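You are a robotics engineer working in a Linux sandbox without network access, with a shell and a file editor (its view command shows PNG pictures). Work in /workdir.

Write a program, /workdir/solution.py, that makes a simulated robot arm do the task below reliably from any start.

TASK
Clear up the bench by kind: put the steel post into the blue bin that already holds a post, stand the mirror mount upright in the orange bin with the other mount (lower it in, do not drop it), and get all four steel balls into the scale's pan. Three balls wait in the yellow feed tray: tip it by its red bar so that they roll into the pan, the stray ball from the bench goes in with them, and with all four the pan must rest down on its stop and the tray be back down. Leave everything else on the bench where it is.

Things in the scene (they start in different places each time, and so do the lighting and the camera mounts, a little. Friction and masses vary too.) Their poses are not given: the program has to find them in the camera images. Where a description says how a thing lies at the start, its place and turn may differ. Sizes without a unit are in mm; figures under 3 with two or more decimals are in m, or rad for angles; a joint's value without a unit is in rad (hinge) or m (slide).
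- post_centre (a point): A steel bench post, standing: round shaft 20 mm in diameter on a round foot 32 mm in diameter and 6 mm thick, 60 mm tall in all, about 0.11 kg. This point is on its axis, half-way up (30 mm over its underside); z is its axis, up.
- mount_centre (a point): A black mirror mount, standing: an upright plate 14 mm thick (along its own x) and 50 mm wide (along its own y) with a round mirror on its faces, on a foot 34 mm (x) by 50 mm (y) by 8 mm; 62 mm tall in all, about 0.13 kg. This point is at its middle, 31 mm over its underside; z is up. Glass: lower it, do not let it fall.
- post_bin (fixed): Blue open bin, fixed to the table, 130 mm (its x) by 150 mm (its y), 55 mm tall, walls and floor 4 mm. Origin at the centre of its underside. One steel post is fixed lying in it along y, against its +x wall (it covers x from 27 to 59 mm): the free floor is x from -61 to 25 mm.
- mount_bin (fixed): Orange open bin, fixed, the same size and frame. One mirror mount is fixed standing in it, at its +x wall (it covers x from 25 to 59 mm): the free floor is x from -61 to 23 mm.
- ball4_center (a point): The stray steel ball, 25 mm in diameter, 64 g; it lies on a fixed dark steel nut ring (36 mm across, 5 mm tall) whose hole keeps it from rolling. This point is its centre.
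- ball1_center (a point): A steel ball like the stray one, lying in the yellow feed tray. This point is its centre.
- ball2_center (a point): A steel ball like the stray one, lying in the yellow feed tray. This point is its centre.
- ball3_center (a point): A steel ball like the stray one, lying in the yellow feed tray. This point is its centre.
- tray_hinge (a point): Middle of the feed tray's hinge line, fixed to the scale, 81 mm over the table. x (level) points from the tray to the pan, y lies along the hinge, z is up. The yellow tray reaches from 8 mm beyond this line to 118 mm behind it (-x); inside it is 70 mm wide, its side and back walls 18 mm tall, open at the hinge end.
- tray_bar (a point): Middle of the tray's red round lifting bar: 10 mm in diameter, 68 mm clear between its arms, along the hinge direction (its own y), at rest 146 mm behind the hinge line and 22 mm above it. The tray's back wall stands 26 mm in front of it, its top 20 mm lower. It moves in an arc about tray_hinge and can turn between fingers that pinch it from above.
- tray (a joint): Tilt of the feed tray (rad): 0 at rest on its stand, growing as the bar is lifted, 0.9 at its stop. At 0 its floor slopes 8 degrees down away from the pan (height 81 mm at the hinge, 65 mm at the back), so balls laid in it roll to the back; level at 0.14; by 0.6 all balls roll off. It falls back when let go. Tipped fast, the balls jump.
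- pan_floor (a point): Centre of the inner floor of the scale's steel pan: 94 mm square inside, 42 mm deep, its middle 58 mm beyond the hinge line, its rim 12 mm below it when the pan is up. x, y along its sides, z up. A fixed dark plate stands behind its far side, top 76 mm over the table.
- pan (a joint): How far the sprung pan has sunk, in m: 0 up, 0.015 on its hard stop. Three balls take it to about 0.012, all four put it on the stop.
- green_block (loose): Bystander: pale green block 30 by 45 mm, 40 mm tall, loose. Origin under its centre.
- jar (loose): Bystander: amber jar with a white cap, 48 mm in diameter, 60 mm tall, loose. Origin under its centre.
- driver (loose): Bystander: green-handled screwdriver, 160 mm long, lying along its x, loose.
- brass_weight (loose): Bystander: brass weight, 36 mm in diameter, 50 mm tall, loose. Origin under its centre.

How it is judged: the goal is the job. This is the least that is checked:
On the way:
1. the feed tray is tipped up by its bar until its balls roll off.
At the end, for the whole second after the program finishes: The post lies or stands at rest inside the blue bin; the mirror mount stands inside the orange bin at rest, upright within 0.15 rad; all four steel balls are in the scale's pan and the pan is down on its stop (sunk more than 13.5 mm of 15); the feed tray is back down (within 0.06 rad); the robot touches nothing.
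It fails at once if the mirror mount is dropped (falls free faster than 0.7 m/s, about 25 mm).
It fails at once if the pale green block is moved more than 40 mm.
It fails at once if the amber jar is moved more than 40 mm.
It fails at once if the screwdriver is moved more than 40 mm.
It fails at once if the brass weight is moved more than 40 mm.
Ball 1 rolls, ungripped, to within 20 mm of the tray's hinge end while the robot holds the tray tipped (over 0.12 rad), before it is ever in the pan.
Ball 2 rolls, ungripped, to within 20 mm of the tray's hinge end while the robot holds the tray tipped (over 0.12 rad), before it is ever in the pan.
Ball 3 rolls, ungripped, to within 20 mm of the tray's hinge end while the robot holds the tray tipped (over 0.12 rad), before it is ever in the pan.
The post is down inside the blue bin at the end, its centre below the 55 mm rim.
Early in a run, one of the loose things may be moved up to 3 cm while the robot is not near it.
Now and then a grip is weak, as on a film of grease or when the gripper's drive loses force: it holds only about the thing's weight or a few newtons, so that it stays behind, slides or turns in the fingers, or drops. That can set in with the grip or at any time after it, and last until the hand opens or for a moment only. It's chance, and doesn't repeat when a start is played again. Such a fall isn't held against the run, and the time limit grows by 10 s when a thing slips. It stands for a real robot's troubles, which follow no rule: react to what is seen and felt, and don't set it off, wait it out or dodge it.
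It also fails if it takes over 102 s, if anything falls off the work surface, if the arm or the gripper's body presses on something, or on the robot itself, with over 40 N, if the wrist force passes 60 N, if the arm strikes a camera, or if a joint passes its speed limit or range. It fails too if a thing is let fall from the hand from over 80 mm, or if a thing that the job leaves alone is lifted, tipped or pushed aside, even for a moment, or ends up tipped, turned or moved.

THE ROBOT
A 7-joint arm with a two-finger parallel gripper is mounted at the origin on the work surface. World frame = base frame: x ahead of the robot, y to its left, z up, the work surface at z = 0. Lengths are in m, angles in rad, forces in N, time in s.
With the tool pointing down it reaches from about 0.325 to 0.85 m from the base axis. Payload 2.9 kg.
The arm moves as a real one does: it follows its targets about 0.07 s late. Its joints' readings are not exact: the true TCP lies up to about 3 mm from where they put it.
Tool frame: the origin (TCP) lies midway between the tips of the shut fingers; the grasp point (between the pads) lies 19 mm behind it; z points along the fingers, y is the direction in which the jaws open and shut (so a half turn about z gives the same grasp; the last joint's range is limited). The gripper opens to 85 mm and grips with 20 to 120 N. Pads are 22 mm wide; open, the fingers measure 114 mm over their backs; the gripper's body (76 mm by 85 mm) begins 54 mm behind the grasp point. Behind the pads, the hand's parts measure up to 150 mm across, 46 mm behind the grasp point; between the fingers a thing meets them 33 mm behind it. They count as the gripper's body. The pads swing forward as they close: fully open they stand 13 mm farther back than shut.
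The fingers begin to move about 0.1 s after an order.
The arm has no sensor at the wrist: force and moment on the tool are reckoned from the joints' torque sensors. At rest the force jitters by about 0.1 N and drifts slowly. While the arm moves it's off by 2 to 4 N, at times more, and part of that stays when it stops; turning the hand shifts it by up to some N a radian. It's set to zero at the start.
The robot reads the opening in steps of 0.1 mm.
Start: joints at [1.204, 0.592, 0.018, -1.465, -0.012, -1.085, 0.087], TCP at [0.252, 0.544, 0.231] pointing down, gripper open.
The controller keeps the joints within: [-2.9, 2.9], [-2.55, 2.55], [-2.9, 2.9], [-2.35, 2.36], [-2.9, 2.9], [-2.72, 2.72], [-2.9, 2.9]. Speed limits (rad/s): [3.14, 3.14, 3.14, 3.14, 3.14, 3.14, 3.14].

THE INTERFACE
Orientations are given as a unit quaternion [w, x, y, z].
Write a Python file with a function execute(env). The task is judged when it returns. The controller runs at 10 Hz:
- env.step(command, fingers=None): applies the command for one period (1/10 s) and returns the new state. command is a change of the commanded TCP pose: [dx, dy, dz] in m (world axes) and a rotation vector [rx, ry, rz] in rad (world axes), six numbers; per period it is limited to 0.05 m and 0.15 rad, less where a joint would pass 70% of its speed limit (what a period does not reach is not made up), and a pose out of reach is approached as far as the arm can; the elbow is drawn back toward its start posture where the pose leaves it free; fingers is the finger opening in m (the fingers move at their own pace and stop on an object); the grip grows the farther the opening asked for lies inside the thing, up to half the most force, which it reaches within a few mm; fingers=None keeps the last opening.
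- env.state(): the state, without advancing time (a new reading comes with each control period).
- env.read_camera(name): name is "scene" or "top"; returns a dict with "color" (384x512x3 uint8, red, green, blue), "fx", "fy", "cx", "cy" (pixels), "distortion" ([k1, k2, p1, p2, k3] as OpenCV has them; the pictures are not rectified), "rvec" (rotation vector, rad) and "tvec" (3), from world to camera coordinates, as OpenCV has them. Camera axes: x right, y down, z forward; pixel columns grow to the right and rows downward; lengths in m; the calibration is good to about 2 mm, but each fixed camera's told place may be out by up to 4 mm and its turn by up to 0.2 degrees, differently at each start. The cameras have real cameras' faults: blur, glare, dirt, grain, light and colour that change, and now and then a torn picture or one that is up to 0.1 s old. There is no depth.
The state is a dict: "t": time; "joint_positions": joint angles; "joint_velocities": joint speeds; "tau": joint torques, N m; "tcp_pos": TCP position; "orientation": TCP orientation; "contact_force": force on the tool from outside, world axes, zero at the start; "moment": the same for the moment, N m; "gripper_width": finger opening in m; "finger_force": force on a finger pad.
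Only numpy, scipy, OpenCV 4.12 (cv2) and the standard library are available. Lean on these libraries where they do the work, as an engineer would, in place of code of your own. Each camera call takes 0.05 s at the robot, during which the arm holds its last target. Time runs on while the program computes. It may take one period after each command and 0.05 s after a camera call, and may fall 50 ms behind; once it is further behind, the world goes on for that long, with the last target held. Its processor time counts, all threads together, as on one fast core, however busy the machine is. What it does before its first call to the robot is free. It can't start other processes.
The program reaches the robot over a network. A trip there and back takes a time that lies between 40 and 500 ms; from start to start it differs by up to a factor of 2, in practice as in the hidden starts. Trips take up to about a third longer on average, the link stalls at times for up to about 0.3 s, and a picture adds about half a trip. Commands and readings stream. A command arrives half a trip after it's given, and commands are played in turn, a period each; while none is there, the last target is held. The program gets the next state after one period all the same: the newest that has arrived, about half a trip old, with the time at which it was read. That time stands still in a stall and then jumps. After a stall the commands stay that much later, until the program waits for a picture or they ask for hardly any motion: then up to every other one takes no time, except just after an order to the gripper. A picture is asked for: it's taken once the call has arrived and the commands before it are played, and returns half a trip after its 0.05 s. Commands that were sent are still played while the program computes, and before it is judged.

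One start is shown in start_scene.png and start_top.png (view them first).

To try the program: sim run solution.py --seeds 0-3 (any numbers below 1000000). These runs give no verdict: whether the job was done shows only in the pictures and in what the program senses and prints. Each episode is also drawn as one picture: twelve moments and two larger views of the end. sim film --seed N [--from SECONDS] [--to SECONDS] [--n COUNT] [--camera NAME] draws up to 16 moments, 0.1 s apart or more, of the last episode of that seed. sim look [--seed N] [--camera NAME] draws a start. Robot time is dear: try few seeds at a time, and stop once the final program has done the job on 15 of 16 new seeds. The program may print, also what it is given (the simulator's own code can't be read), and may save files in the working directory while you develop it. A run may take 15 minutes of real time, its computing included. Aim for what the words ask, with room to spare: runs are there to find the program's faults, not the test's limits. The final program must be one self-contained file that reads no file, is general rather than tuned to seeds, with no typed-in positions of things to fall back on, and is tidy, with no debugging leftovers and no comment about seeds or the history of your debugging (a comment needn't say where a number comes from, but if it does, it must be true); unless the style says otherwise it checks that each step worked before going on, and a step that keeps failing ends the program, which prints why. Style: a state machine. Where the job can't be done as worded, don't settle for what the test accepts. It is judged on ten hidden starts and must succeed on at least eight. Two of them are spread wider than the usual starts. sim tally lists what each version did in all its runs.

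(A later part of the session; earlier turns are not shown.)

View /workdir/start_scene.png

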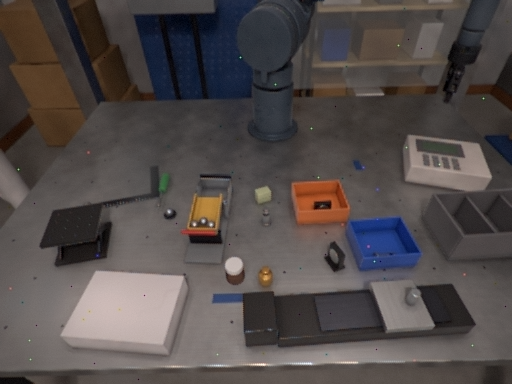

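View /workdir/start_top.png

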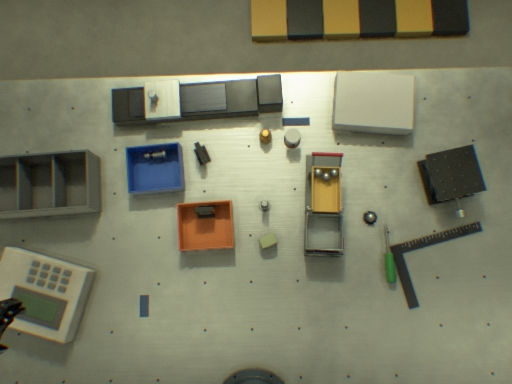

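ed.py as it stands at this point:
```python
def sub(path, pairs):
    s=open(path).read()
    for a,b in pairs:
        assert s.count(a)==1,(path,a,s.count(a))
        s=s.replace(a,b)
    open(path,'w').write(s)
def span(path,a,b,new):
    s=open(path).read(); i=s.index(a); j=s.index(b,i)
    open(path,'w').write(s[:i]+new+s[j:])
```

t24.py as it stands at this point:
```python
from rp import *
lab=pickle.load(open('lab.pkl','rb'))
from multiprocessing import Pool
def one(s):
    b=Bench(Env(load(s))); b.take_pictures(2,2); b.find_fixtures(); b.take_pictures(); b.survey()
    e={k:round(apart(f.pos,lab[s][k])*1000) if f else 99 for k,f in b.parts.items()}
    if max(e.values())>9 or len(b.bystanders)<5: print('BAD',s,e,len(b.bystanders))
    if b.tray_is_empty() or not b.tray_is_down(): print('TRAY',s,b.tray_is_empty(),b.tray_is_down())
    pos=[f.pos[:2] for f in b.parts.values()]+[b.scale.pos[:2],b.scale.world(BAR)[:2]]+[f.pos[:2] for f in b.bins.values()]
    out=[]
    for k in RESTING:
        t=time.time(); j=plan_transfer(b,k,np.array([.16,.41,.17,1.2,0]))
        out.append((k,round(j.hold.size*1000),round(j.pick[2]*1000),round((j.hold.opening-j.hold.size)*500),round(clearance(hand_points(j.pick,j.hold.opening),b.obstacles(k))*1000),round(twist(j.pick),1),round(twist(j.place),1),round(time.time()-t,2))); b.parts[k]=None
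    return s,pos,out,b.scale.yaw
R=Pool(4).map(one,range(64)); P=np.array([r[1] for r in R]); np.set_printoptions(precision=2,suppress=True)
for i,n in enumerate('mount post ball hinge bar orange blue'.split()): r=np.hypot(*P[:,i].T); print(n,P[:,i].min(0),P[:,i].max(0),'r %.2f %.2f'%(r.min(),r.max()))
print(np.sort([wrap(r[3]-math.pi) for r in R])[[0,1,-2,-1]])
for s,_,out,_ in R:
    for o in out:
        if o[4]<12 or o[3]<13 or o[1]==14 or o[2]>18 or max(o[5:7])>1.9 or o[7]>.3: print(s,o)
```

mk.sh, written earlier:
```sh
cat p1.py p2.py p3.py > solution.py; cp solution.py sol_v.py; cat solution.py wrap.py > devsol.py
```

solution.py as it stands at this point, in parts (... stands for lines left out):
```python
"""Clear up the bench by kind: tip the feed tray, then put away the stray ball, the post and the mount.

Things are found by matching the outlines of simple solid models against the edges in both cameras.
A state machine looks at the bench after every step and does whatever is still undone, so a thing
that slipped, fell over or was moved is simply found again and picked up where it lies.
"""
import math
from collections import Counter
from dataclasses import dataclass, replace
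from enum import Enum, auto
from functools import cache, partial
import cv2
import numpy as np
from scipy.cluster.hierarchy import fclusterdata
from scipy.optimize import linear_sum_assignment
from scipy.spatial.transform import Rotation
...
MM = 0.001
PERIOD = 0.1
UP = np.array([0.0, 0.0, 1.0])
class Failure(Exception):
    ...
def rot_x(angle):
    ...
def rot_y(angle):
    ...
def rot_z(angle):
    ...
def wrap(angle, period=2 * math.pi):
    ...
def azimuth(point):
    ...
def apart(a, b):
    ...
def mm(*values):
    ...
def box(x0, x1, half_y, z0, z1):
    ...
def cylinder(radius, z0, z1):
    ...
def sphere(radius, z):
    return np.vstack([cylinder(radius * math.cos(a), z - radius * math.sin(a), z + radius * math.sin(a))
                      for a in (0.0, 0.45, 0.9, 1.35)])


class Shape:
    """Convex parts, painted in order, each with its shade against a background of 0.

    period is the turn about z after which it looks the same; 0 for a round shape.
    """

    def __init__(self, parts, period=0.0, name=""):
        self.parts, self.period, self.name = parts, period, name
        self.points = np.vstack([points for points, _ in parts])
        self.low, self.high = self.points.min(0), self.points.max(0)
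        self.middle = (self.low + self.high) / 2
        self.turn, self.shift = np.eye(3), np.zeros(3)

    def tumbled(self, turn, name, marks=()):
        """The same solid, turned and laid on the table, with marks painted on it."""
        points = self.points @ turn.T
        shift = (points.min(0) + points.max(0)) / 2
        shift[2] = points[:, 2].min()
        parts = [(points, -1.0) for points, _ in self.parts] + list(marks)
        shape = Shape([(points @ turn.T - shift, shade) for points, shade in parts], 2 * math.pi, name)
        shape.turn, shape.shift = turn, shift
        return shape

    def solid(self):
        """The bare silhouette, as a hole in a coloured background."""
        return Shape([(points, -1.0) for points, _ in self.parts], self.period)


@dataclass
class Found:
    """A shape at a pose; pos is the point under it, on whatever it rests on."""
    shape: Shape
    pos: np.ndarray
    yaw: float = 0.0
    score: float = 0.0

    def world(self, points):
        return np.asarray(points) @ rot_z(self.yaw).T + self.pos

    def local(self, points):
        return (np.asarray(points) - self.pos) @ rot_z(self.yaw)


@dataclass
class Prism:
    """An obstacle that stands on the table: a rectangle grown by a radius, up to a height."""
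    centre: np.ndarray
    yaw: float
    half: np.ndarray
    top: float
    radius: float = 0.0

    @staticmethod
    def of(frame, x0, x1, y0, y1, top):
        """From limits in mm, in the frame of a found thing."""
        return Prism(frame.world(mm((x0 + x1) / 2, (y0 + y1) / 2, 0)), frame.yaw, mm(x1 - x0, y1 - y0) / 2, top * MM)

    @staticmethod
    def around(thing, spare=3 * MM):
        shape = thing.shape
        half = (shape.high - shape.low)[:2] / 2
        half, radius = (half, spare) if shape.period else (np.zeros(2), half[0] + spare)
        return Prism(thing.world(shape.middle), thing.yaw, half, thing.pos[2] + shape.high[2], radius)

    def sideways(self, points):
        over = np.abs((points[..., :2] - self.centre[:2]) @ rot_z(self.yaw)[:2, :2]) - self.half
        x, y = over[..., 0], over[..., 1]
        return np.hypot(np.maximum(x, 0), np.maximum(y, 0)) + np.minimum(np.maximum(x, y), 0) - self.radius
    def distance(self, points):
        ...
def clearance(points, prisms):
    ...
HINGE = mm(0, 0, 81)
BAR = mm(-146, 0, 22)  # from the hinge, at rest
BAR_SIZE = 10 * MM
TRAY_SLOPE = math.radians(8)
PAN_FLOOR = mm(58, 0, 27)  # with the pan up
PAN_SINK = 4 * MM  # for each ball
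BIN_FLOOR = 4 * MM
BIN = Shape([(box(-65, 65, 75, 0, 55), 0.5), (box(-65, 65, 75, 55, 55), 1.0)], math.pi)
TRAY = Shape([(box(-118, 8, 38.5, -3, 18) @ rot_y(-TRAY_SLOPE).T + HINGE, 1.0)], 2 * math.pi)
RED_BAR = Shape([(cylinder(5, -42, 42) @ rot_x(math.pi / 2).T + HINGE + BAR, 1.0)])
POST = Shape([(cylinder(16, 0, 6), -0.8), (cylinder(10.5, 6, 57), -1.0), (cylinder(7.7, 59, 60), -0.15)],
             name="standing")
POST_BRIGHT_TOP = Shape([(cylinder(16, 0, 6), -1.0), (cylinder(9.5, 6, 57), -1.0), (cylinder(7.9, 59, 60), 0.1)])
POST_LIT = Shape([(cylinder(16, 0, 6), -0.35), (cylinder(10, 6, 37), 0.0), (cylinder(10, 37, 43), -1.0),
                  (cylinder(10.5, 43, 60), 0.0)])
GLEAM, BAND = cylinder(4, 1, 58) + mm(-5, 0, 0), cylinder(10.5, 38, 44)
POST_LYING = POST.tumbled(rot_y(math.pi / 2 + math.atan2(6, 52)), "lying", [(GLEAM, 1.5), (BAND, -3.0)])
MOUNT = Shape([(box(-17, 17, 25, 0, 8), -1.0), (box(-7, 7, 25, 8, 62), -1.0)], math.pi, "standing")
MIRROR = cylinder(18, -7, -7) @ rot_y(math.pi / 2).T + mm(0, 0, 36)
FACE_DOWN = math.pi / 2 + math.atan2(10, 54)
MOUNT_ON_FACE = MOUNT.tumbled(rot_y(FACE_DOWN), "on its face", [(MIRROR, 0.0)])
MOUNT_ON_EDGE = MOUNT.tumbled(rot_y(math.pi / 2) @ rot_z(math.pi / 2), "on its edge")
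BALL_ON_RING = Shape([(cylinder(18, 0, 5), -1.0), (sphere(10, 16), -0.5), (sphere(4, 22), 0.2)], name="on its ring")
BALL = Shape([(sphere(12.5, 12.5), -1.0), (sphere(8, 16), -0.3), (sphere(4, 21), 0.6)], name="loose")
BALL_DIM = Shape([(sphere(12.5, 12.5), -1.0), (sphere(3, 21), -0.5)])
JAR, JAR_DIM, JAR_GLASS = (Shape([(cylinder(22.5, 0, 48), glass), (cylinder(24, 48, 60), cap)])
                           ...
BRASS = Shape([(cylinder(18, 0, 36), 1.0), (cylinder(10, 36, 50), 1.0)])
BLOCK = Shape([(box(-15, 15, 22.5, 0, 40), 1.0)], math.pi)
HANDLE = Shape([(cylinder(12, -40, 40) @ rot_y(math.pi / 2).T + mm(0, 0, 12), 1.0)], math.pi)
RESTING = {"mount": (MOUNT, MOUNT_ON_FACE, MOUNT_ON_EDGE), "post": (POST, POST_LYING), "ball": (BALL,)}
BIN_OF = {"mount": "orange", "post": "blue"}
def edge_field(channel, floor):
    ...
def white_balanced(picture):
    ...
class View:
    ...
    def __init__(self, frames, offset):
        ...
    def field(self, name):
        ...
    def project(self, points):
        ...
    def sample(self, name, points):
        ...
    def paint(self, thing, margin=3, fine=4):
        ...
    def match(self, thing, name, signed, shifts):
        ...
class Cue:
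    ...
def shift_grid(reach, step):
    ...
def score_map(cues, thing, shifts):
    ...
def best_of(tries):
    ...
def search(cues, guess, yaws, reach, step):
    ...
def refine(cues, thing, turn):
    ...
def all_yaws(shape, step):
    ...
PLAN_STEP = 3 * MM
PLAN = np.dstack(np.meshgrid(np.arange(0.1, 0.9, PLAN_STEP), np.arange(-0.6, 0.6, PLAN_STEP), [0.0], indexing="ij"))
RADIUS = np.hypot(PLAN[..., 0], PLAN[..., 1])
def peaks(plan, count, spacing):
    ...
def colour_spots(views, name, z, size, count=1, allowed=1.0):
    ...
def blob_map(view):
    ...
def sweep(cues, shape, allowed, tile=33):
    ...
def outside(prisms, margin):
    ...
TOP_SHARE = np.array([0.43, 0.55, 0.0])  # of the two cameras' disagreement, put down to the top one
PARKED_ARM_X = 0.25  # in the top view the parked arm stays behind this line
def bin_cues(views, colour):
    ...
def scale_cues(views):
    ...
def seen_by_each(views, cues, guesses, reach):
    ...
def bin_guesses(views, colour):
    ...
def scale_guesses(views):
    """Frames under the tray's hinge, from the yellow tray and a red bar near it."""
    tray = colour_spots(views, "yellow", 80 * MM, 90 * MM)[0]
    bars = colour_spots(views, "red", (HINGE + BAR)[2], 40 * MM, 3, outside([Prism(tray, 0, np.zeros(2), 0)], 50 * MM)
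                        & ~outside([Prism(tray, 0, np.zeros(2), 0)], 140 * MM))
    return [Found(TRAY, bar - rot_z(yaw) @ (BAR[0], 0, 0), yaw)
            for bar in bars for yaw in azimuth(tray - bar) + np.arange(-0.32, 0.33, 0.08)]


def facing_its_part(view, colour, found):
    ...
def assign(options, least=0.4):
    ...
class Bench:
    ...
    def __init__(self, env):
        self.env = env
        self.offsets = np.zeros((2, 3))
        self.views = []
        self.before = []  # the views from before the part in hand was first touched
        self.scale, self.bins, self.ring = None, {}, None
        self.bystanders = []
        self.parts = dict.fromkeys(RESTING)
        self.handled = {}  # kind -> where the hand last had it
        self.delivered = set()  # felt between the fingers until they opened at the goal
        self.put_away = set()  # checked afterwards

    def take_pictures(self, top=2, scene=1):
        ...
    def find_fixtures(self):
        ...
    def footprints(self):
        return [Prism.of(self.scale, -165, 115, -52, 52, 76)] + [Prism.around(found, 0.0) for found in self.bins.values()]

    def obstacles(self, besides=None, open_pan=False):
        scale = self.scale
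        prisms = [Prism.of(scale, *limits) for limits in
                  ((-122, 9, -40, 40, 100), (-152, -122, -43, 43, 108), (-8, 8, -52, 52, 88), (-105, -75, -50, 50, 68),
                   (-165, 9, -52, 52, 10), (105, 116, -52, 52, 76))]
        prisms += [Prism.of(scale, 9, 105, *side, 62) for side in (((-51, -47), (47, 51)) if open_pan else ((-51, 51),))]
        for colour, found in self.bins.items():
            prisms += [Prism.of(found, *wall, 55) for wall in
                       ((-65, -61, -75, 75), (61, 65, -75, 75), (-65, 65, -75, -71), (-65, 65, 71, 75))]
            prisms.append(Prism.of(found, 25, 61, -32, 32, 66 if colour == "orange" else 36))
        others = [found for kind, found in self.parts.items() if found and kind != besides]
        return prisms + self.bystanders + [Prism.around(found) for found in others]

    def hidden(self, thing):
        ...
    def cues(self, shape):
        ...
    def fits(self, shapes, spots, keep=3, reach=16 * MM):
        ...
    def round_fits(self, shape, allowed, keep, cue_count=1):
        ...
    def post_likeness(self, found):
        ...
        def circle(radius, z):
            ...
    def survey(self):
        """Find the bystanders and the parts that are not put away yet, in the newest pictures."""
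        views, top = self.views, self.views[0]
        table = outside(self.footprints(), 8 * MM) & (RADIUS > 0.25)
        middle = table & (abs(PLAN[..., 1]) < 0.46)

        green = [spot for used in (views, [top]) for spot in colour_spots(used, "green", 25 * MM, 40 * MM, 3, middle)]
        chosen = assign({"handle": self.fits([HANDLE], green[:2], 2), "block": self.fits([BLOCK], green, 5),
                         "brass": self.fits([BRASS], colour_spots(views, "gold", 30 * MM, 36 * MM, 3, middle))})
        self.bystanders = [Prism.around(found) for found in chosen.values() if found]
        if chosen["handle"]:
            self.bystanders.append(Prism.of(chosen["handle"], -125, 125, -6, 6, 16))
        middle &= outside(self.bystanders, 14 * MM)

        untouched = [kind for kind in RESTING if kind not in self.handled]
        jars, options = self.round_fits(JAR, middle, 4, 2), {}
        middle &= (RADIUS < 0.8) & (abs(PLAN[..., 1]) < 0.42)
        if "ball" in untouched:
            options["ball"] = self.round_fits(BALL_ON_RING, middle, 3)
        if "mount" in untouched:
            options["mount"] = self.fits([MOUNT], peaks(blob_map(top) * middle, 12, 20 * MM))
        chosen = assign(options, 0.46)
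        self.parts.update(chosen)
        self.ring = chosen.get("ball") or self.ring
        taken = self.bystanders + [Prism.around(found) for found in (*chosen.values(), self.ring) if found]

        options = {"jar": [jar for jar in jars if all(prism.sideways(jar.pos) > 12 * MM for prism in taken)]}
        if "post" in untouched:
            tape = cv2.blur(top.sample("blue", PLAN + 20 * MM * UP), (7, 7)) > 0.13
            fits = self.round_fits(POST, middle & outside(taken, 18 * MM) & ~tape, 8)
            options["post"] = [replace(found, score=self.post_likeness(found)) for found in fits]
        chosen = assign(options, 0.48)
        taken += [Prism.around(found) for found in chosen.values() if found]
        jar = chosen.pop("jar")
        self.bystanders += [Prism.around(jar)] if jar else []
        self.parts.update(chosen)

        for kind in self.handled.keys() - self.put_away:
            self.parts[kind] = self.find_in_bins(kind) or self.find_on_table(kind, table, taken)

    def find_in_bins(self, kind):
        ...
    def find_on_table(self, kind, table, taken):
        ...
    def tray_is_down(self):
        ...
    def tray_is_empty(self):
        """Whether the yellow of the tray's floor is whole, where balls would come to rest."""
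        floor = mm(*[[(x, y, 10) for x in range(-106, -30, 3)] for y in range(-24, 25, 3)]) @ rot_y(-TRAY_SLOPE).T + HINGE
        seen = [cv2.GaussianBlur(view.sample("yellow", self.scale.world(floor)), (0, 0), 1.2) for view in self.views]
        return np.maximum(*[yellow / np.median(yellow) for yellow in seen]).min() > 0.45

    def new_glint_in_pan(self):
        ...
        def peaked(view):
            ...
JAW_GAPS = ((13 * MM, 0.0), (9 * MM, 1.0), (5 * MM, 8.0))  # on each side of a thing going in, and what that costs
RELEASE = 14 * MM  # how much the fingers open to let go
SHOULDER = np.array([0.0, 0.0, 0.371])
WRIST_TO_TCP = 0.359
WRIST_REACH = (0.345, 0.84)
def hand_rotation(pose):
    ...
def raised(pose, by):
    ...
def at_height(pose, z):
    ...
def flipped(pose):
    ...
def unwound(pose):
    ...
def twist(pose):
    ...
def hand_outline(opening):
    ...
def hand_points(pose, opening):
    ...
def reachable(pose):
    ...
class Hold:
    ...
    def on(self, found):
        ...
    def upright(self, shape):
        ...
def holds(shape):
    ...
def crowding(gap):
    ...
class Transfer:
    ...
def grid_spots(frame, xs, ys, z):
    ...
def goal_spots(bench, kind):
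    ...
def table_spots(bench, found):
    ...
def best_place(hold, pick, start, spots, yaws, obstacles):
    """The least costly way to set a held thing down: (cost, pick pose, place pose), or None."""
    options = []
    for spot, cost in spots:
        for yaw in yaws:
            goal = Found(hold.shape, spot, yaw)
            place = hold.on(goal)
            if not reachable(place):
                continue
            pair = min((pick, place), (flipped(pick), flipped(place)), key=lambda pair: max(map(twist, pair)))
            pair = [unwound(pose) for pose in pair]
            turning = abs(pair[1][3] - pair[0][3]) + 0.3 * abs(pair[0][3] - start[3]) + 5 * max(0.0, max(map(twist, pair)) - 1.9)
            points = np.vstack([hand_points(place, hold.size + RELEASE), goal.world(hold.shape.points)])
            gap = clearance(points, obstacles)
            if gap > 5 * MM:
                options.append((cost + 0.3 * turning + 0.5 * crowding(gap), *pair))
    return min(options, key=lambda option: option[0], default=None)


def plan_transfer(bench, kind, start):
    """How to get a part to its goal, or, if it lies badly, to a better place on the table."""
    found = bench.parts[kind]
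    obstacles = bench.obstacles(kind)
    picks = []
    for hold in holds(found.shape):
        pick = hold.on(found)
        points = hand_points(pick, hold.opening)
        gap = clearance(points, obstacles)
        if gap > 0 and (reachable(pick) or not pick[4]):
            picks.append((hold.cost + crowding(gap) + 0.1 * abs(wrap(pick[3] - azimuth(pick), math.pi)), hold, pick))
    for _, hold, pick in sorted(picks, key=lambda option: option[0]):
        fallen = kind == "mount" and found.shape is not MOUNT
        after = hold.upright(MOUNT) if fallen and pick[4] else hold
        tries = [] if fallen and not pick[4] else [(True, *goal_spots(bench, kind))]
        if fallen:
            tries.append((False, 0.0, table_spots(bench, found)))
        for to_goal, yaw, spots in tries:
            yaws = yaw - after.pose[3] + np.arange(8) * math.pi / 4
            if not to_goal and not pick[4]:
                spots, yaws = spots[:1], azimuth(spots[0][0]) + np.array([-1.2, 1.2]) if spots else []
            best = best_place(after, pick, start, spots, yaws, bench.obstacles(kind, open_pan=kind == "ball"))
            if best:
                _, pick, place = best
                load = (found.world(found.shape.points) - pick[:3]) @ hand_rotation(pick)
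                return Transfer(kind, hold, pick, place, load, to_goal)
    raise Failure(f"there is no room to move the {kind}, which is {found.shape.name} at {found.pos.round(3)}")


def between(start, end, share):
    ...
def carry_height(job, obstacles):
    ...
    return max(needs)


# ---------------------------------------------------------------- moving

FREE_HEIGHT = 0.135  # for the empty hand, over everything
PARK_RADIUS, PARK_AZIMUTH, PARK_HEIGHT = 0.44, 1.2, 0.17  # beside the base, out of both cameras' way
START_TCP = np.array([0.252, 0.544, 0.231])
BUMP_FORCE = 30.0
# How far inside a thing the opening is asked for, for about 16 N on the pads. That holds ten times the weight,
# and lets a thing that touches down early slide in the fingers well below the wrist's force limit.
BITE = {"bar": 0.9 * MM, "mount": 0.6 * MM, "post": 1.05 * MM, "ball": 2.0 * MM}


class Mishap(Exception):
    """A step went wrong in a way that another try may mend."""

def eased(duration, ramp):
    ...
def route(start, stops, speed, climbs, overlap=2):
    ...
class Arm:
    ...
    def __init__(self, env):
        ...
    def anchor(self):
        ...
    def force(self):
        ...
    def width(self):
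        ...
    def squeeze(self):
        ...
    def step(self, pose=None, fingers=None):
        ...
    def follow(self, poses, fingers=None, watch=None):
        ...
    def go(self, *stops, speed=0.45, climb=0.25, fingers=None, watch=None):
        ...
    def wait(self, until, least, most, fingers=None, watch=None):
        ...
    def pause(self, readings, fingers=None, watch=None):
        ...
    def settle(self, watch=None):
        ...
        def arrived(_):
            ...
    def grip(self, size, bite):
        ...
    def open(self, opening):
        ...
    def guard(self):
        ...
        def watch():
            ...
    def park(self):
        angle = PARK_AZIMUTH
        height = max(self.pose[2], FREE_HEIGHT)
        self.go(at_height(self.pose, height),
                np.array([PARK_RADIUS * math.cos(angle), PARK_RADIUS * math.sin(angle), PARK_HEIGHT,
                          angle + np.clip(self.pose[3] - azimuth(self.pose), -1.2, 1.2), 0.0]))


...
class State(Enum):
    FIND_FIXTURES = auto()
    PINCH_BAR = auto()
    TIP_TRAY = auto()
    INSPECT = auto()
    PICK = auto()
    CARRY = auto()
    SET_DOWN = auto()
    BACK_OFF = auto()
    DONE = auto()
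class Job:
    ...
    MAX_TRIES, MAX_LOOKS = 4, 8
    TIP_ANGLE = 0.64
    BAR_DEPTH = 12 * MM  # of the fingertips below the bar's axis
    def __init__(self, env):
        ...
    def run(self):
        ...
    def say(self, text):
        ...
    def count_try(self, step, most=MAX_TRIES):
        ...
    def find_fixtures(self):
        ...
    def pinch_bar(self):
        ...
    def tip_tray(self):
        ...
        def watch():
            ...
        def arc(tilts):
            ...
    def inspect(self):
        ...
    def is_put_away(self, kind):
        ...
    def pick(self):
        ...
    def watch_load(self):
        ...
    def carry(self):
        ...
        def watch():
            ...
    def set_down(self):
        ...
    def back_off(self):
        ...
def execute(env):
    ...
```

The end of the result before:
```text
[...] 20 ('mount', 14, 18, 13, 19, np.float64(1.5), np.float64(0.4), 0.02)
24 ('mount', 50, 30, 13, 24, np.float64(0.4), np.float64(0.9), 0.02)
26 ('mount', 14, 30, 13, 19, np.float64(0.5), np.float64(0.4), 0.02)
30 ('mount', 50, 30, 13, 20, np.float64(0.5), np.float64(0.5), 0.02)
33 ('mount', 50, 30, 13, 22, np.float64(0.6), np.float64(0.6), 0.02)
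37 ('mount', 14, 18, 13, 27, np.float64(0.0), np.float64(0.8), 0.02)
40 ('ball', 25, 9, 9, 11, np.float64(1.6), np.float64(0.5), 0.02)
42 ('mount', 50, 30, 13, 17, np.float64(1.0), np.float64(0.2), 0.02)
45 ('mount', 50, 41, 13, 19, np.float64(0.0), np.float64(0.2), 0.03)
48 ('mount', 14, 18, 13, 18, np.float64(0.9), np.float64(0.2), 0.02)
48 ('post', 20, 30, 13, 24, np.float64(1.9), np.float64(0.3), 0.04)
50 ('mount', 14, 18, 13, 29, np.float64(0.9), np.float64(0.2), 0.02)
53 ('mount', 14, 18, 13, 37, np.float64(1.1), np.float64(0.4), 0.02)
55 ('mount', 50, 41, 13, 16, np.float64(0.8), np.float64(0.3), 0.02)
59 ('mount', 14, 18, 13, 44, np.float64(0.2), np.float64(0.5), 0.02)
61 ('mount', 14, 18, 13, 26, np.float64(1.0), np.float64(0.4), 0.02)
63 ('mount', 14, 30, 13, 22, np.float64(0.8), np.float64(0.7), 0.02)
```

```bash
cd /workdir && for f in r464598987 r521031607 r524440239; do python - <<E
import pickle
log,pics,marks=pickle.load(open('runs/$f.pkl','rb'))
for m in marks:
    if m[2]=='carry': s=log[m[0]+3][2]; print('$f',m[3],'%.1f mm %.1f N'%(s['gripper_width']*1000,s['finger_force']))
E
done; awk 'length>120{print FILENAME": "FNR": "length}' p1.py p2.py p3.py; python -m pyflakes solution.py 2>&1 | head; sed -n '/^class Job/,$p' p3.py
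```

```text
r464598987 mount 49.8 mm 18.0 N
r464598987 mount 13.8 mm 18.4 N
r521031607 mount 49.8 mm 20.0 N
r521031607 mount 13.8 mm 18.1 N
r521031607 mount 13.8 mm 17.2 N
r521031607 mount 49.8 mm 20.0 N
r524440239 mount 49.8 mm 21.2 N
r524440239 mount 49.6 mm 14.8 N
r524440239 mount 49.6 mm 14.2 N
r524440239 mount 49.8 mm 20.3 N
p2.py: 97: 122
p2.py: 104: 121
p2.py: 249: 122
p3.py: 156: 129
p3.py: 420: 121
p3.py: 547: 124
class Job:
    """The state machine. Each state's method does its step, checks it, and returns the next state."""

    MAX_TRIES, MAX_LOOKS = 4, 8
    TIP_ANGLE = 0.64
    BAR_DEPTH = 12 * MM  # of the fingertips below the bar's axis

    def __init__(self, env):
        self.arm, self.bench = Arm(env), Bench(env)
        self.tries = Counter()
        self.transfer, self.lift = None, 0.0
        self.guard = None
        self.failed, self.trouble = None, "none"

    def run(self):
        state = State.FIND_FIXTURES
        while state is not State.DONE:
            try:
                state = getattr(self, state.name.lower())()
            except Mishap as mishap:
                self.failed, self.trouble = state, str(mishap)
                self.say(f"{state.name}: {mishap}")
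                state = State.BACK_OFF
        self.say("done")

    def say(self, text):
        print(f"{self.arm.state['t']:5.1f} s  {text}")

    def count_try(self, step, most=MAX_TRIES):
        self.tries[step] += 1
        if self.tries[step] > most:
            raise Failure(f"{step} failed {most} times (last mishap: {self.trouble})")

    def find_fixtures(self):
        self.count_try("finding the bins and the scale")
        self.bench.take_pictures(2, 2)
        return State.PINCH_BAR if self.bench.find_fixtures() else State.FIND_FIXTURES

    def pinch_bar(self):
        """The bar does not give way, so the fingers creep shut and the hand moves over to the pad that touches first."""
        self.count_try("tipping the tray")
        arm, scale = self.arm, self.bench.scale
        pose = np.array([*scale.world(HINGE + BAR - self.BAR_DEPTH * UP), scale.yaw + math.pi / 2, 0.0])
        pose = min(unwound(pose), unwound(flipped(pose)), key=lambda option: abs(option[3] - arm.pose[3]))
        opening = BAR_SIZE + 20 * MM
        arm.go(at_height(pose, FREE_HEIGHT), fingers=opening)
        arm.settle()
        arm.go(pose, climb=0.1, watch=arm.guard())
        opening -= 6 * MM
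        arm.pause(4, opening, arm.guard())
        along, rest, guard = rot_z(scale.yaw)[:, 0], arm.force, arm.guard()
        while opening > BAR_SIZE - BITE["bar"]:
            if arm.fresh:
                opening = max(opening - MM, BAR_SIZE - BITE["bar"])
            arm.step(fingers=opening)
            push = (arm.force - rest) @ along
            if arm.squeeze > 2 and arm.width > BAR_SIZE + MM and abs(push) > 3:
                shift = math.copysign((arm.width - BAR_SIZE) / 2, push)
                arm.step(arm.pose + (*(shift * along), 0, 0))
                arm.pause(4)
        if not arm.wait(lambda _: arm.squeeze > 5 and arm.width < BAR_SIZE + MM, 2, 10, watch=guard):
            raise Mishap("the bar is not between the fingers")
        return State.TIP_TRAY

    def tip_tray(self):
        """Lead the bar up its arc, slowly past level so that the balls roll off gently, and back down."""
        arm, scale = self.arm, self.bench.scale
        start, guard = arm.pose, arm.guard()
        angle = self.TIP_ANGLE + 0.05 * (self.tries["tipping the tray"] - 1)

        def watch():
            guard()
            if arm.squeeze < 1:
                raise Mishap("the bar slipped out of the fingers")

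        def arc(tilts):
            return [start + (*(rot_z(scale.yaw) @ (rot_y(tilt) @ BAR - BAR)), 0, 0) for tilt in tilts]

        arm.follow(arc(np.interp(4.2 * eased(4.2, 5), (0.0, 0.6, 3.0, 4.2), (0.0, 0.13, 0.33, angle))), watch=watch)
        arm.pause(4, watch=watch)
        arm.follow(arc(angle + (0.012 - angle) * eased(1.5, 6)), watch=watch)
        arm.pause(2)
        arm.open(BAR_SIZE + 18 * MM)
        self.say("tipped the tray")
        return State.INSPECT

    def inspect(self):
        """Look at the whole bench, and choose the first thing that is still undone."""
        bench = self.bench
        self.arm.park()
        self.arm.pause(2)
        bench.take_pictures()
        if not bench.tray_is_empty():
            self.trouble = "balls stayed in the tray"
            return State.PINCH_BAR
        earlier = dict(bench.parts)
        bench.survey()
        kind = next((kind for kind in RESTING if not self.is_put_away(kind)), None)
        if kind is None:
            if bench.tray_is_down():
                return State.DONE
            self.count_try("seeing the tray back down")
            return State.INSPECT
        if kind == "ball" and bench.parts[kind] is None and kind in bench.handled:
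            bench.parts[kind] = bench.ring  # a full ring and an empty one look much alike; the fingers can tell
        found, last = bench.parts[kind], earlier[kind]
        if found is None or (found.shape in (BALL, POST_LYING) and not (last and apart(found.pos, last.pos) < 3 * MM)):
            self.count_try(f"seeing the {kind} at rest", self.MAX_LOOKS)
            return State.INSPECT
        self.count_try(f"moving the {kind}")
        if kind not in bench.handled:
            bench.before = bench.views
        self.transfer = plan_transfer(bench, kind, self.arm.pose)
        return State.PICK

    def is_put_away(self, kind):
        """Whether a part is seen at its goal, or else was let go there and is seen nowhere else."""
        bench, found = self.bench, self.bench.parts[kind]
        if kind in bench.handled and kind not in bench.put_away:
            if kind == "ball":
                seen = bench.new_glint_in_pan()
            else:
                in_bin = found and Prism.around(bench.bins[BIN_OF[kind]], 0.0).sideways(found.pos) < 0
                seen = in_bin and (kind == "post" or found.shape is MOUNT)
            if seen or (found is None and kind in bench.delivered):
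                bench.put_away.add(kind)
                self.say(f"the {kind} is put away" + ("" if seen else " (felt, but not seen)"))
        return kind in bench.put_away

    def pick(self):
        arm, job = self.arm, self.transfer
        found = self.bench.parts[job.kind]
        self.say(f"picking up the {job.kind}, {found.shape.name} at {found.pos.round(3)}")
        arm.go(at_height(job.pick, FREE_HEIGHT), fingers=job.hold.opening)
        arm.settle()
        self.guard = arm.guard()
        near = min(FREE_HEIGHT, found.pos[2] + found.shape.high[2] + 45 * MM)
        arm.go(at_height(job.pick, near), job.pick, climb=[0.16, 0.09], watch=self.guard)
        arm.pause(1, watch=self.guard)
        self.bench.handled[job.kind] = found.pos
        self.bench.delivered.discard(job.kind)
        self.lift = carry_height(job, self.bench.obstacles(job.kind))
        for _ in range(2):
            if arm.grip(job.hold.size, BITE[job.kind]):
                return State.CARRY
            felt = f"{arm.squeeze:.1f} N at {arm.width / MM:.1f} mm"
            if arm.squeeze < 0.1:
                break
            self.say(f"poor grip on the {job.kind} ({felt}); gripping again")
            arm.open(job.hold.opening)
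            arm.go(raised(arm.pose, 2 * MM * (arm.pose[2] < 12 * MM)))
        arm.open(job.hold.opening)
        raise Mishap(f"no grip on the {job.kind} ({felt})")

    def watch_load(self):
        if self.arm.squeeze < 0.1:
            raise Mishap(f"the {self.transfer.kind} slipped out of the fingers")

    def carry(self):
        arm, job = self.arm, self.transfer

        def watch():
            self.watch_load()
            if arm.state["tcp_pos"][2] > job.pick[2] + 5 * MM:
                self.guard()

        arm.go(at_height(arm.pose, self.lift), at_height(job.place, self.lift), speed=0.33, climb=[0.16, 0.16], watch=watch)
        arm.settle(watch)
        return State.SET_DOWN

    def set_down(self):
        """Lower the thing to within a hair of the floor; if it has slid and touches early, it slides back."""
        arm, job = self.arm, self.transfer
        arm.go(raised(job.place, 14 * MM), raised(job.place, MM), climb=[0.09, 0.035], watch=self.watch_load)
        arm.pause(2, watch=self.watch_load)
        arm.open(job.hold.size + RELEASE)
        self.bench.handled[job.kind] = job.place[:3] + hand_rotation(job.place) @ job.load.mean(0)
        if job.to_goal:
            self.bench.delivered.add(job.kind)
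        return State.INSPECT

    def back_off(self):
        """After a mishap: keep a thing that is still held and go higher with it; else let go and look again."""
        arm = self.arm
        arm.pause(1)
        if self.failed is State.CARRY and arm.squeeze > 0.1:
            self.count_try(f"carrying the {self.transfer.kind}")
            arm.pose = np.array([*arm.state["tcp_pos"], *arm.pose[3:]])
            self.lift += 30 * MM
            arm.go(at_height(arm.pose, self.lift))
            arm.pause(4)
            return State.CARRY
        if self.failed is not State.PICK:
            arm.open(arm.width + RELEASE)
        return State.INSPECT


def execute(env):
    try:
        Job(env).run()
    except Failure as failure:
        print(f"giving up: {failure}")
```

```bash
cd /workdir && python - <<'E'
from ed import *
sub('p1.py',[('''A state machine looks at the bench after every step and does whatever is still undone, so a thing
that slipped, fell over or was moved is simply found again and picked up where it lies.''',
'''A state machine looks at the bench after every step and does whatever is still undone, so a thing
that slipped, fell over or was moved is sought again and picked up where it lies.'''),
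('''    @staticmethod
    def around(''','''    @staticmethod
    def disc(centre, radius):
        return Prism(centre, 0.0, np.zeros(2), 0.0, radius)

    @staticmethod
    def around('''),
('''        """The bare silhouette, as a hole in a coloured background."""''','''        """The bare silhouette, darker than its background."""'''),
])
sub('p2.py',[
('''    bars = colour_spots(views, "red", (HINGE + BAR)[2], 40 * MM, 3, outside([Prism(tray, 0, np.zeros(2), 0)], 50 * MM)
                        & ~outside([Prism(tray, 0, np.zeros(2), 0)], 140 * MM))
''','''    near = outside([Prism.disc(tray, 50 * MM)], 0.0) & ~outside([Prism.disc(tray, 140 * MM)], 0.0)
    bars = colour_spots(views, "red", (HINGE + BAR)[2], 40 * MM, 3, near)
'''),
('        self.put_away = set()  # checked afterwards\n','        self.put_away = set()  # checked afterwards\n        self.mirages = []  # places where the fingers closed on nothing\n'),
('(abs(PLAN[..., 1]) < 0.42)','(abs(PLAN[..., 1]) < 0.42) & outside(self.mirages, 0.0)'),
('(RADIUS < 0.8)','(RADIUS < 0.82)'),
('''        return [Prism.of(self.scale, -165, 115, -52, 52, 76)] + [Prism.around(found, 0.0) for found in self.bins.values()]
''','''        bins = [Prism.around(found, 0.0) for found in self.bins.values()]
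        return [Prism.of(self.scale, -165, 115, -52, 52, 76), *bins]
'''),
('''        prisms += [Prism.of(scale, 9, 105, *side, 62) for side in (((-51, -47), (47, 51)) if open_pan else ((-51, 51),))]
''','''        pan = ((-51, -47), (47, 51)) if open_pan else ((-51, 51),)
        prisms += [Prism.of(scale, 9, 105, *side, 62) for side in pan]
'''),
('''        floor = mm(*[[(x, y, 10) for x in range(-106, -30, 3)] for y in range(-24, 25, 3)]) @ rot_y(-TRAY_SLOPE).T + HINGE
        seen = [cv2.GaussianBlur(view.sample("yellow", self.scale.world(floor)), (0, 0), 1.2) for view in self.views]
''','''        grid = mm(*[[(x, y, 10) for x in range(-106, -30, 3)] for y in range(-24, 25, 3)])
        floor = self.scale.world(grid @ rot_y(-TRAY_SLOPE).T + HINGE)
        seen = [cv2.GaussianBlur(view.sample("yellow", floor), (0, 0), 1.2) for view in self.views]
'''),
])
sub('p3.py',[
('''            turning = abs(pair[1][3] - pair[0][3]) + 0.3 * abs(pair[0][3] - start[3]) + 5 * max(0.0, max(map(twist, pair)) - 1.9)
''','''            turning = (abs(pair[1][3] - pair[0][3]) + 0.3 * abs(pair[0][3] - start[3])
                       + 5 * max(0.0, max(map(twist, pair)) - 1.9))
'''),
('"""The bar does not give way, so the fingers creep shut and the hand moves over to the pad that touches first."""','"""The bar does not give way, so the fingers creep shut and the hand yields to the pad that touches first."""'),
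('''        arm.go(at_height(arm.pose, self.lift), at_height(job.place, self.lift), speed=0.33, climb=[0.16, 0.16], watch=watch)
''','''        arm.go(at_height(arm.pose, self.lift), at_height(job.place, self.lift), speed=0.33, climb=0.16, watch=watch)
'''),
('START_TCP = np.array([0.252, 0.544, 0.231])','START_TCP = np.array([0.252, 0.544, 0.231])  # as commanded; the reading of it is a few mm off'),
('''# How far inside a thing the opening is asked for, for about 16 N on the pads. That holds ten times the weight,
# and lets a thing that touches down early slide in the fingers well below the wrist's force limit.''',
'''# How far inside a thing the opening is asked for, for 15 to 20 N on the pads. That holds over ten times the weight,
# and lets a thing that touches down early slide in the fingers well below the wrist's force limit.'''),
('''        angle = PARK_AZIMUTH
        height = max(self.pose[2], FREE_HEIGHT)
        self.go(at_height(self.pose, height),
                np.array([PARK_RADIUS * math.cos(angle), PARK_RADIUS * math.sin(angle), PARK_HEIGHT,
                          angle + np.clip(self.pose[3] - azimuth(self.pose), -1.2, 1.2), 0.0]))
''','''        yaw = PARK_AZIMUTH + np.clip(self.pose[3] - azimuth(self.pose), -1.2, 1.2)
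        self.go(at_height(self.pose, max(self.pose[2], FREE_HEIGHT)),
                np.array([*rot_z(PARK_AZIMUTH) @ (PARK_RADIUS, 0.0, PARK_HEIGHT), yaw, 0.0]))
'''),
('''        arm.follow(arc(np.interp(4.2 * eased(4.2, 5), (0.0, 0.6, 3.0, 4.2), (0.0, 0.13, 0.33, angle))), watch=watch)
''','''        times, tilts = (0.0, 0.6, 3.0, 4.2), (0.0, 0.13, 0.33, angle)
        arm.follow(arc(np.interp(times[-1] * eased(times[-1], 5), times, tilts)), watch=watch)
'''),
('''        def arc(tilts):
            return [start + (*(rot_z(scale.yaw) @ (rot_y(tilt) @ BAR - BAR)), 0, 0) for tilt in tilts]''',
'''        def arc(angles):
            return [start + (*(rot_z(scale.yaw) @ (rot_y(tilt) @ BAR - BAR)), 0, 0) for tilt in angles]'''),
('''            if not to_goal and not pick[4]:
                spots, yaws = spots[:1], azimuth(spots[0][0]) + np.array([-1.2, 1.2]) if spots else []
''','''            if spots and not to_goal and not pick[4]:  # lay it crosswise, where a tilted hand can reach it
                spots, yaws = spots[:1], azimuth(spots[0][0]) + np.array([-1.2, 1.2])
'''),
])
span('p3.py','    def pick(self):','    def watch_load','''    def pick(self):
        arm, bench, job = self.arm, self.bench, self.transfer
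        found = bench.parts[job.kind]
        self.say(f"picking up the {job.kind}, {found.shape.name} at {found.pos.round(3)}")
        arm.go(at_height(job.pick, FREE_HEIGHT), fingers=job.hold.opening)
        arm.settle()
        self.guard = arm.guard()
        near = min(FREE_HEIGHT, found.pos[2] + found.shape.high[2] + 45 * MM)
        arm.go(at_height(job.pick, near), job.pick, climb=[0.16, 0.09], watch=self.guard)
        arm.pause(1, watch=self.guard)
        self.lift = carry_height(job, bench.obstacles(job.kind))
        for _ in range(2):
            gripped = arm.grip(job.hold.size, BITE[job.kind])
            felt = f"{arm.squeeze:.1f} N at {arm.width / MM:.1f} mm"
            if arm.squeeze < 0.1:
                bench.mirages.append(Prism.disc(found.pos, 15 * MM))
                break
            bench.handled[job.kind] = found.pos
            bench.delivered.discard(job.kind)
            if gripped:
                return State.CARRY
            self.say(f"poor grip on the {job.kind} ({felt})")
            arm.open(job.hold.opening)
            if arm.pose[2] < 12 * MM:  # the fingertips may have met the table
                arm.go(raised(arm.pose, 2 * MM))
        arm.open(job.hold.opening)
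        raise Mishap(f"no grip on the {job.kind} ({felt})")

''')
E
sh mk.sh; awk 'length>120{print FILENAME": "FNR": "length}' solution.py; python t24.py | head -9; python - <<'E'
import ast,re
s=open('/workdir/solution.py').read()
names=[n.name for n in ast.walk(ast.parse(s)) if isinstance(n,(ast.FunctionDef,ast.ClassDef))]+re.findall(r'^([A-Z_]+) =',s,re.M)+re.findall(r'self\.(\w+) =',s)
print([n for n in set(names) if len(re.findall(r'\b'+n+r'\b',s))<2])
E
sed -n '/^class Bench/,/^# ----.*planning/p' solution.py
```

```text
mount [ 0.31 -0.32] [0.69 0.16] r 0.42 0.69
post [ 0.33 -0.33] [0.71 0.19] r 0.42 0.72
ball [ 0.32 -0.34] [0.72 0.19] r 0.42 0.72
hinge [ 0.47 -0.3 ] [ 0.64 -0.1 ] r 0.50 0.66
bar [ 0.62 -0.32] [ 0.78 -0.09] r 0.65 0.79
orange [0.31 0.14] [0.7  0.34] r 0.42 0.72
blue [0.32 0.13] [0.7  0.33] r 0.42 0.72
[-0.16 -0.16  0.14  0.14]
5 ('mount', 50, 30, 13, 21, np.float64(1.4), np.float64(0.7), 0.02)
['set_down', 'tip_tray', 'back_off', 'pinch_bar', 'carry', 'execute', 'inspect']
class Bench:
    """What the cameras know of the bench."""

    def __init__(self, env):
        self.env = env
        self.offsets = np.zeros((2, 3))
        self.views = []
        self.before = []  # the views from before the part in hand was first touched
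        self.scale, self.bins, self.ring = None, {}, None
        self.bystanders = []
        self.parts = dict.fromkeys(RESTING)
        self.handled = {}  # kind -> where the hand last had it
        self.delivered = set()  # felt between the fingers until they opened at the goal
        self.put_away = set()  # checked afterwards
        self.mirages = []  # places where the fingers closed on nothing

    def take_pictures(self, top=2, scene=1):
        self.views = [View([self.env.read_camera(name) for _ in range(count)], offset)
                      for name, count, offset in zip(("top", "scene"), (top, scene), self.offsets)]

    def find_fixtures(self):
        """Find the bins and the scale, and shift both cameras onto their mean idea of them."""
        views, colours = self.views, list(BIN_OF.values())
        cues = [scale_cues] + [partial(bin_cues, colour=colour) for colour in colours]
        guesses = [scale_guesses(views)] + [bin_guesses(views, colour) for colour in colours]
        seen = [seen_by_each(views, *fixture, 28 * MM) for fixture in zip(cues, guesses)]
        gaps = np.array([scene.pos - top.pos for top, scene in seen])
        gap = (np.median(gaps, axis=0) + gaps[0]) / 2
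        if np.linalg.norm(gap) > 25 * MM or min(top.score + scene.score for top, scene in seen) < 0.7:
            return False
        self.offsets = np.array([gap * TOP_SHARE, gap * (TOP_SHARE - 1)])
        for view, offset in zip(views, self.offsets):
            view.eye = view.eye + offset
        self.scale, *bins = (refine(cue(views), replace(top, pos=top.pos + self.offsets[0]), 0.04)
                             for cue, (top, _) in zip(cues, seen))
        self.bins = {colour: facing_its_part(views[0], colour, found) for colour, found in zip(colours, bins)}
        return True

    def footprints(self):
        bins = [Prism.around(found, 0.0) for found in self.bins.values()]
        return [Prism.of(self.scale, -165, 115, -52, 52, 76), *bins]

    def obstacles(self, besides=None, open_pan=False):
        scale = self.scale
        prisms = [Prism.of(scale, *limits) for limits in
                  ((-122, 9, -40, 40, 100), (-152, -122, -43, 43, 108), (-8, 8, -52, 52, 88), (-105, -75, -50, 50, 68),
                   (-165, 9, -52, 52, 10), (105, 116, -52, 52, 76))]
        pan = ((-51, -47), (47, 51)) if open_pan else ((-51, 51),)
        prisms += [Prism.of(scale, 9, 105, *side, 62) for side in pan]
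        for colour, found in self.bins.items():
            prisms += [Prism.of(found, *wall, 55) for wall in
                       ((-65, -61, -75, 75), (61, 65, -75, 75), (-65, 65, -75, -71), (-65, 65, 71, 75))]
            prisms.append(Prism.of(found, 25, 61, -32, 32, 66 if colour == "orange" else 36))
        others = [found for kind, found in self.parts.items() if found and kind != besides]
        return prisms + self.bystanders + [Prism.around(found) for found in others]

    def hidden(self, thing):
        """Whether the scale or a bin hides the lower part of a thing from the scene camera."""
        start = thing.world(thing.shape.middle * 0.6)
        ray = start + np.outer(np.linspace(0, 0.18, 40), self.views[1].eye - start)
        return any(prism.distance(ray).min() < 0 for prism in self.footprints())

    def cues(self, shape):
        """How a thing on the table is seen; the first cue is the one to seek it with."""
        top, scene = self.views
        if shape in (HANDLE, BLOCK):
            return [Cue(top, "green"), Cue(scene, "green", 0.4)]
        if shape is BRASS:
            return [Cue(top, "gold"), Cue(top, "light", 0.5, signed=False), Cue(scene, "gold")]
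        if shape is JAR:
            return [Cue(top, "light", 1.0, (JAR, JAR_DIM)), Cue(scene, "light", 0.8, (JAR, JAR_DIM)),
                    Cue(scene, "orange", 0.5, (JAR_GLASS,))]
        if shape is POST:
            return [Cue(top, "light", 1.0, (POST, POST_BRIGHT_TOP)), Cue(scene, "light", 0.4, (POST_LIT, POST.solid()))]
        if shape is BALL:
            return [Cue(top, "change", 1.0, (BALL, BALL_DIM)), Cue(scene, "change", 0.7, (BALL, BALL_DIM))]
        return [Cue(top, "light"), Cue(scene, "light", 0.4, signed=False)]

    def fits(self, shapes, spots, keep=3, reach=16 * MM):
        """The likeliest fits on the table of each of the shapes near the spots."""
        fits = []
        for shape in shapes:
            cues = self.cues(shape)
            tries = [search(cues[:1], Found(shape, spot), all_yaws(shape, 0.35), reach, 2 * MM) for spot in spots]
            for found in sorted(tries, key=lambda found: -found.score)[:keep]:
                if self.hidden(found):
                    found = refine([cue for cue in cues if cue.view is self.views[0]], found, 0.18)
                    found.score *= 0.9
                else:
                    found = refine(cues, found, 0.18)
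                fits.append(found)
        return fits

    def round_fits(self, shape, allowed, keep, cue_count=1):
        spots = peaks(sweep(self.cues(shape)[:cue_count], shape, allowed), keep, 20 * MM)
        return self.fits([shape], spots, keep, 4 * MM)

    def post_likeness(self, found):
        """The post is faint, so besides its outline: is its head lighter than the ring round it, on plain table?"""
        def circle(radius, z):
            return self.views[0].sample("light", found.world(cylinder(radius, z, z))[None])[0]

        top, scene = self.cues(POST)
        found = search([top], found, [0.0], 4 * MM, 0.5 * MM)
        top, scene = found.score, search([scene], found, [0.0], 3 * MM, MM).score
        dip = circle(3, 59).mean() - np.min([circle(radius, 59) for radius in (9, 12, 15)], axis=0)
        return (top + 0.6 * max(scene, 0.3) - circle(30, 20).std()
                + min(dip.mean(), 0.2) + min(np.percentile(dip, 25), 0.15)) / 1.6

    def survey(self):
        """Find the bystanders and the parts that are not put away yet, in the newest pictures."""
        views, top = self.views, self.views[0]
        table = outside(self.footprints(), 8 * MM) & (RADIUS > 0.25)
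        middle = table & (abs(PLAN[..., 1]) < 0.46)

        green = [spot for used in (views, [top]) for spot in colour_spots(used, "green", 25 * MM, 40 * MM, 3, middle)]
        chosen = assign({"handle": self.fits([HANDLE], green[:2], 2), "block": self.fits([BLOCK], green, 5),
                         "brass": self.fits([BRASS], colour_spots(views, "gold", 30 * MM, 36 * MM, 3, middle))})
        self.bystanders = [Prism.around(found) for found in chosen.values() if found]
        if chosen["handle"]:
            self.bystanders.append(Prism.of(chosen["handle"], -125, 125, -6, 6, 16))
        middle &= outside(self.bystanders, 14 * MM)

        untouched = [kind for kind in RESTING if kind not in self.handled]
        jars, options = self.round_fits(JAR, middle, 4, 2), {}
        middle &= (RADIUS < 0.82) & (abs(PLAN[..., 1]) < 0.42) & outside(self.mirages, 0.0)
        if "ball" in untouched:
            options["ball"] = self.round_fits(BALL_ON_RING, middle, 3)
        if "mount" in untouched:
            options["mount"] = self.fits([MOUNT], peaks(blob_map(top) * middle, 12, 20 * MM))
        chosen = assign(options, 0.46)
        self.parts.update(chosen)
        self.ring = chosen.get("ball") or self.ring
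        taken = self.bystanders + [Prism.around(found) for found in (*chosen.values(), self.ring) if found]

        options = {"jar": [jar for jar in jars if all(prism.sideways(jar.pos) > 12 * MM for prism in taken)]}
        if "post" in untouched:
            tape = cv2.blur(top.sample("blue", PLAN + 20 * MM * UP), (7, 7)) > 0.13
            fits = self.round_fits(POST, middle & outside(taken, 18 * MM) & ~tape, 8)
            options["post"] = [replace(found, score=self.post_likeness(found)) for found in fits]
        chosen = assign(options, 0.48)
        taken += [Prism.around(found) for found in chosen.values() if found]
        jar = chosen.pop("jar")
        self.bystanders += [Prism.around(jar)] if jar else []
        self.parts.update(chosen)

        for kind in self.handled.keys() - self.put_away:
            self.parts[kind] = self.find_in_bins(kind) or self.find_on_table(kind, table, taken)

    def find_in_bins(self, kind):
        """A part that hides some of a bin's colour which showed before it was picked up."""
        grid = mm(*[[(x, y, 20) for x in range(-56, 57, 3)] for y in range(-66, 67, 3)])
        for colour, frame in self.bins.items():
            points = frame.world(grid)
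            now, before = (cv2.GaussianBlur(view.sample(colour, points), (0, 0), 1.5)
                           for view in (self.views[0], self.before[0]))
            covered = before / np.median(before) - now / np.median(now)
            if covered.max() < 0.4:
                continue
            spot = np.average(points[covered > 0.3], axis=0, weights=covered[covered > 0.3])
            spot[2] = BIN_FLOOR
            fits = []
            for shape in RESTING[kind]:
                cues = [Cue(self.views[0], colour, shapes=(shape.solid(),))]
                found = refine(cues, search(cues, Found(shape, spot), all_yaws(shape, 0.3), 18 * MM, 2 * MM), 0.15)
                as_placed = kind in self.delivered and shape is MOUNT and apart(found.pos, self.handled[kind]) < 12 * MM
                fits.append(replace(found, score=found.score + 0.15 * as_placed))
            return best_of(fits)
        return None

    def find_on_table(self, kind, table, taken):
        """A part that lies where the pictures have changed since it was picked up, or where the hand last had it."""
        table = table & outside(taken, 4 * MM) & (PLAN[..., 0] > PARKED_ARM_X) & (RADIUS < 0.86)
        if kind == "ball":
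            for view, before in zip(self.views, self.before):
                view.maps["change"] = view.maps["light"] - before.maps["light"]
            fits = self.round_fits(BALL, table, 4, 2)
        else:
            novelty = blob_map(self.views[0]) - 1.3 * cv2.dilate(blob_map(self.before[0]), np.ones((3, 3)))
            spots = peaks(novelty * (table & (novelty > 0.008)), 3, 20 * MM)
            spots += [] if kind in self.delivered else [self.handled[kind] * (1, 1, 0)]
            fits = self.fits(RESTING[kind], spots, 2, 24 * MM)
        fits = [replace(found, score=found.score + 0.08 * (found.shape is POST_LYING)) for found in fits
                if clearance(found.pos[None], taken) > 5 * MM]
        least = 0.65 if kind == "ball" or kind in self.delivered else 0.48
        return best_of(found for found in fits if found.score > least)

    def tray_is_down(self):
        bar = search([Cue(self.views[1], "red", shapes=(RED_BAR,))], self.scale, [self.scale.yaw], 20 * MM, MM)
        return bar.score > 0.3 and apart(bar.pos, self.scale.pos) < 7 * MM

    def tray_is_empty(self):
        """Whether the yellow of the tray's floor is whole, where balls would come to rest."""
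        grid = mm(*[[(x, y, 10) for x in range(-106, -30, 3)] for y in range(-24, 25, 3)])
        floor = self.scale.world(grid @ rot_y(-TRAY_SLOPE).T + HINGE)
        seen = [cv2.GaussianBlur(view.sample("yellow", floor), (0, 0), 1.2) for view in self.views]
        return np.maximum(*[yellow / np.median(yellow) for yellow in seen]).min() > 0.45

    def new_glint_in_pan(self):
        """Whether the pan shows a bright spot, as a ball makes one, that it lacked before the ball was picked up."""
        points = self.scale.world(mm(*[[(x, y, 34) for y in range(-44, 45, 2)] for x in range(14, 105, 2)]))

        def peaked(view):
            light = cv2.GaussianBlur(view.sample("light", points), (0, 0), 1.5)
            xx, yy, xy = (cv2.Sobel(light, cv2.CV_32F, *order, scale=0.25) for order in ((2, 0), (0, 2), (1, 1)))
            return (-(xx + yy) / 2 - np.hypot((xx - yy) / 2, xy))[2:-2, 2:-2]

        return (peaked(self.views[0]) - cv2.dilate(peaked(self.before[0]), np.ones((5, 5)))).max() > 0.015


# ---------------------------------------------------------------- planning the hand's poses
```

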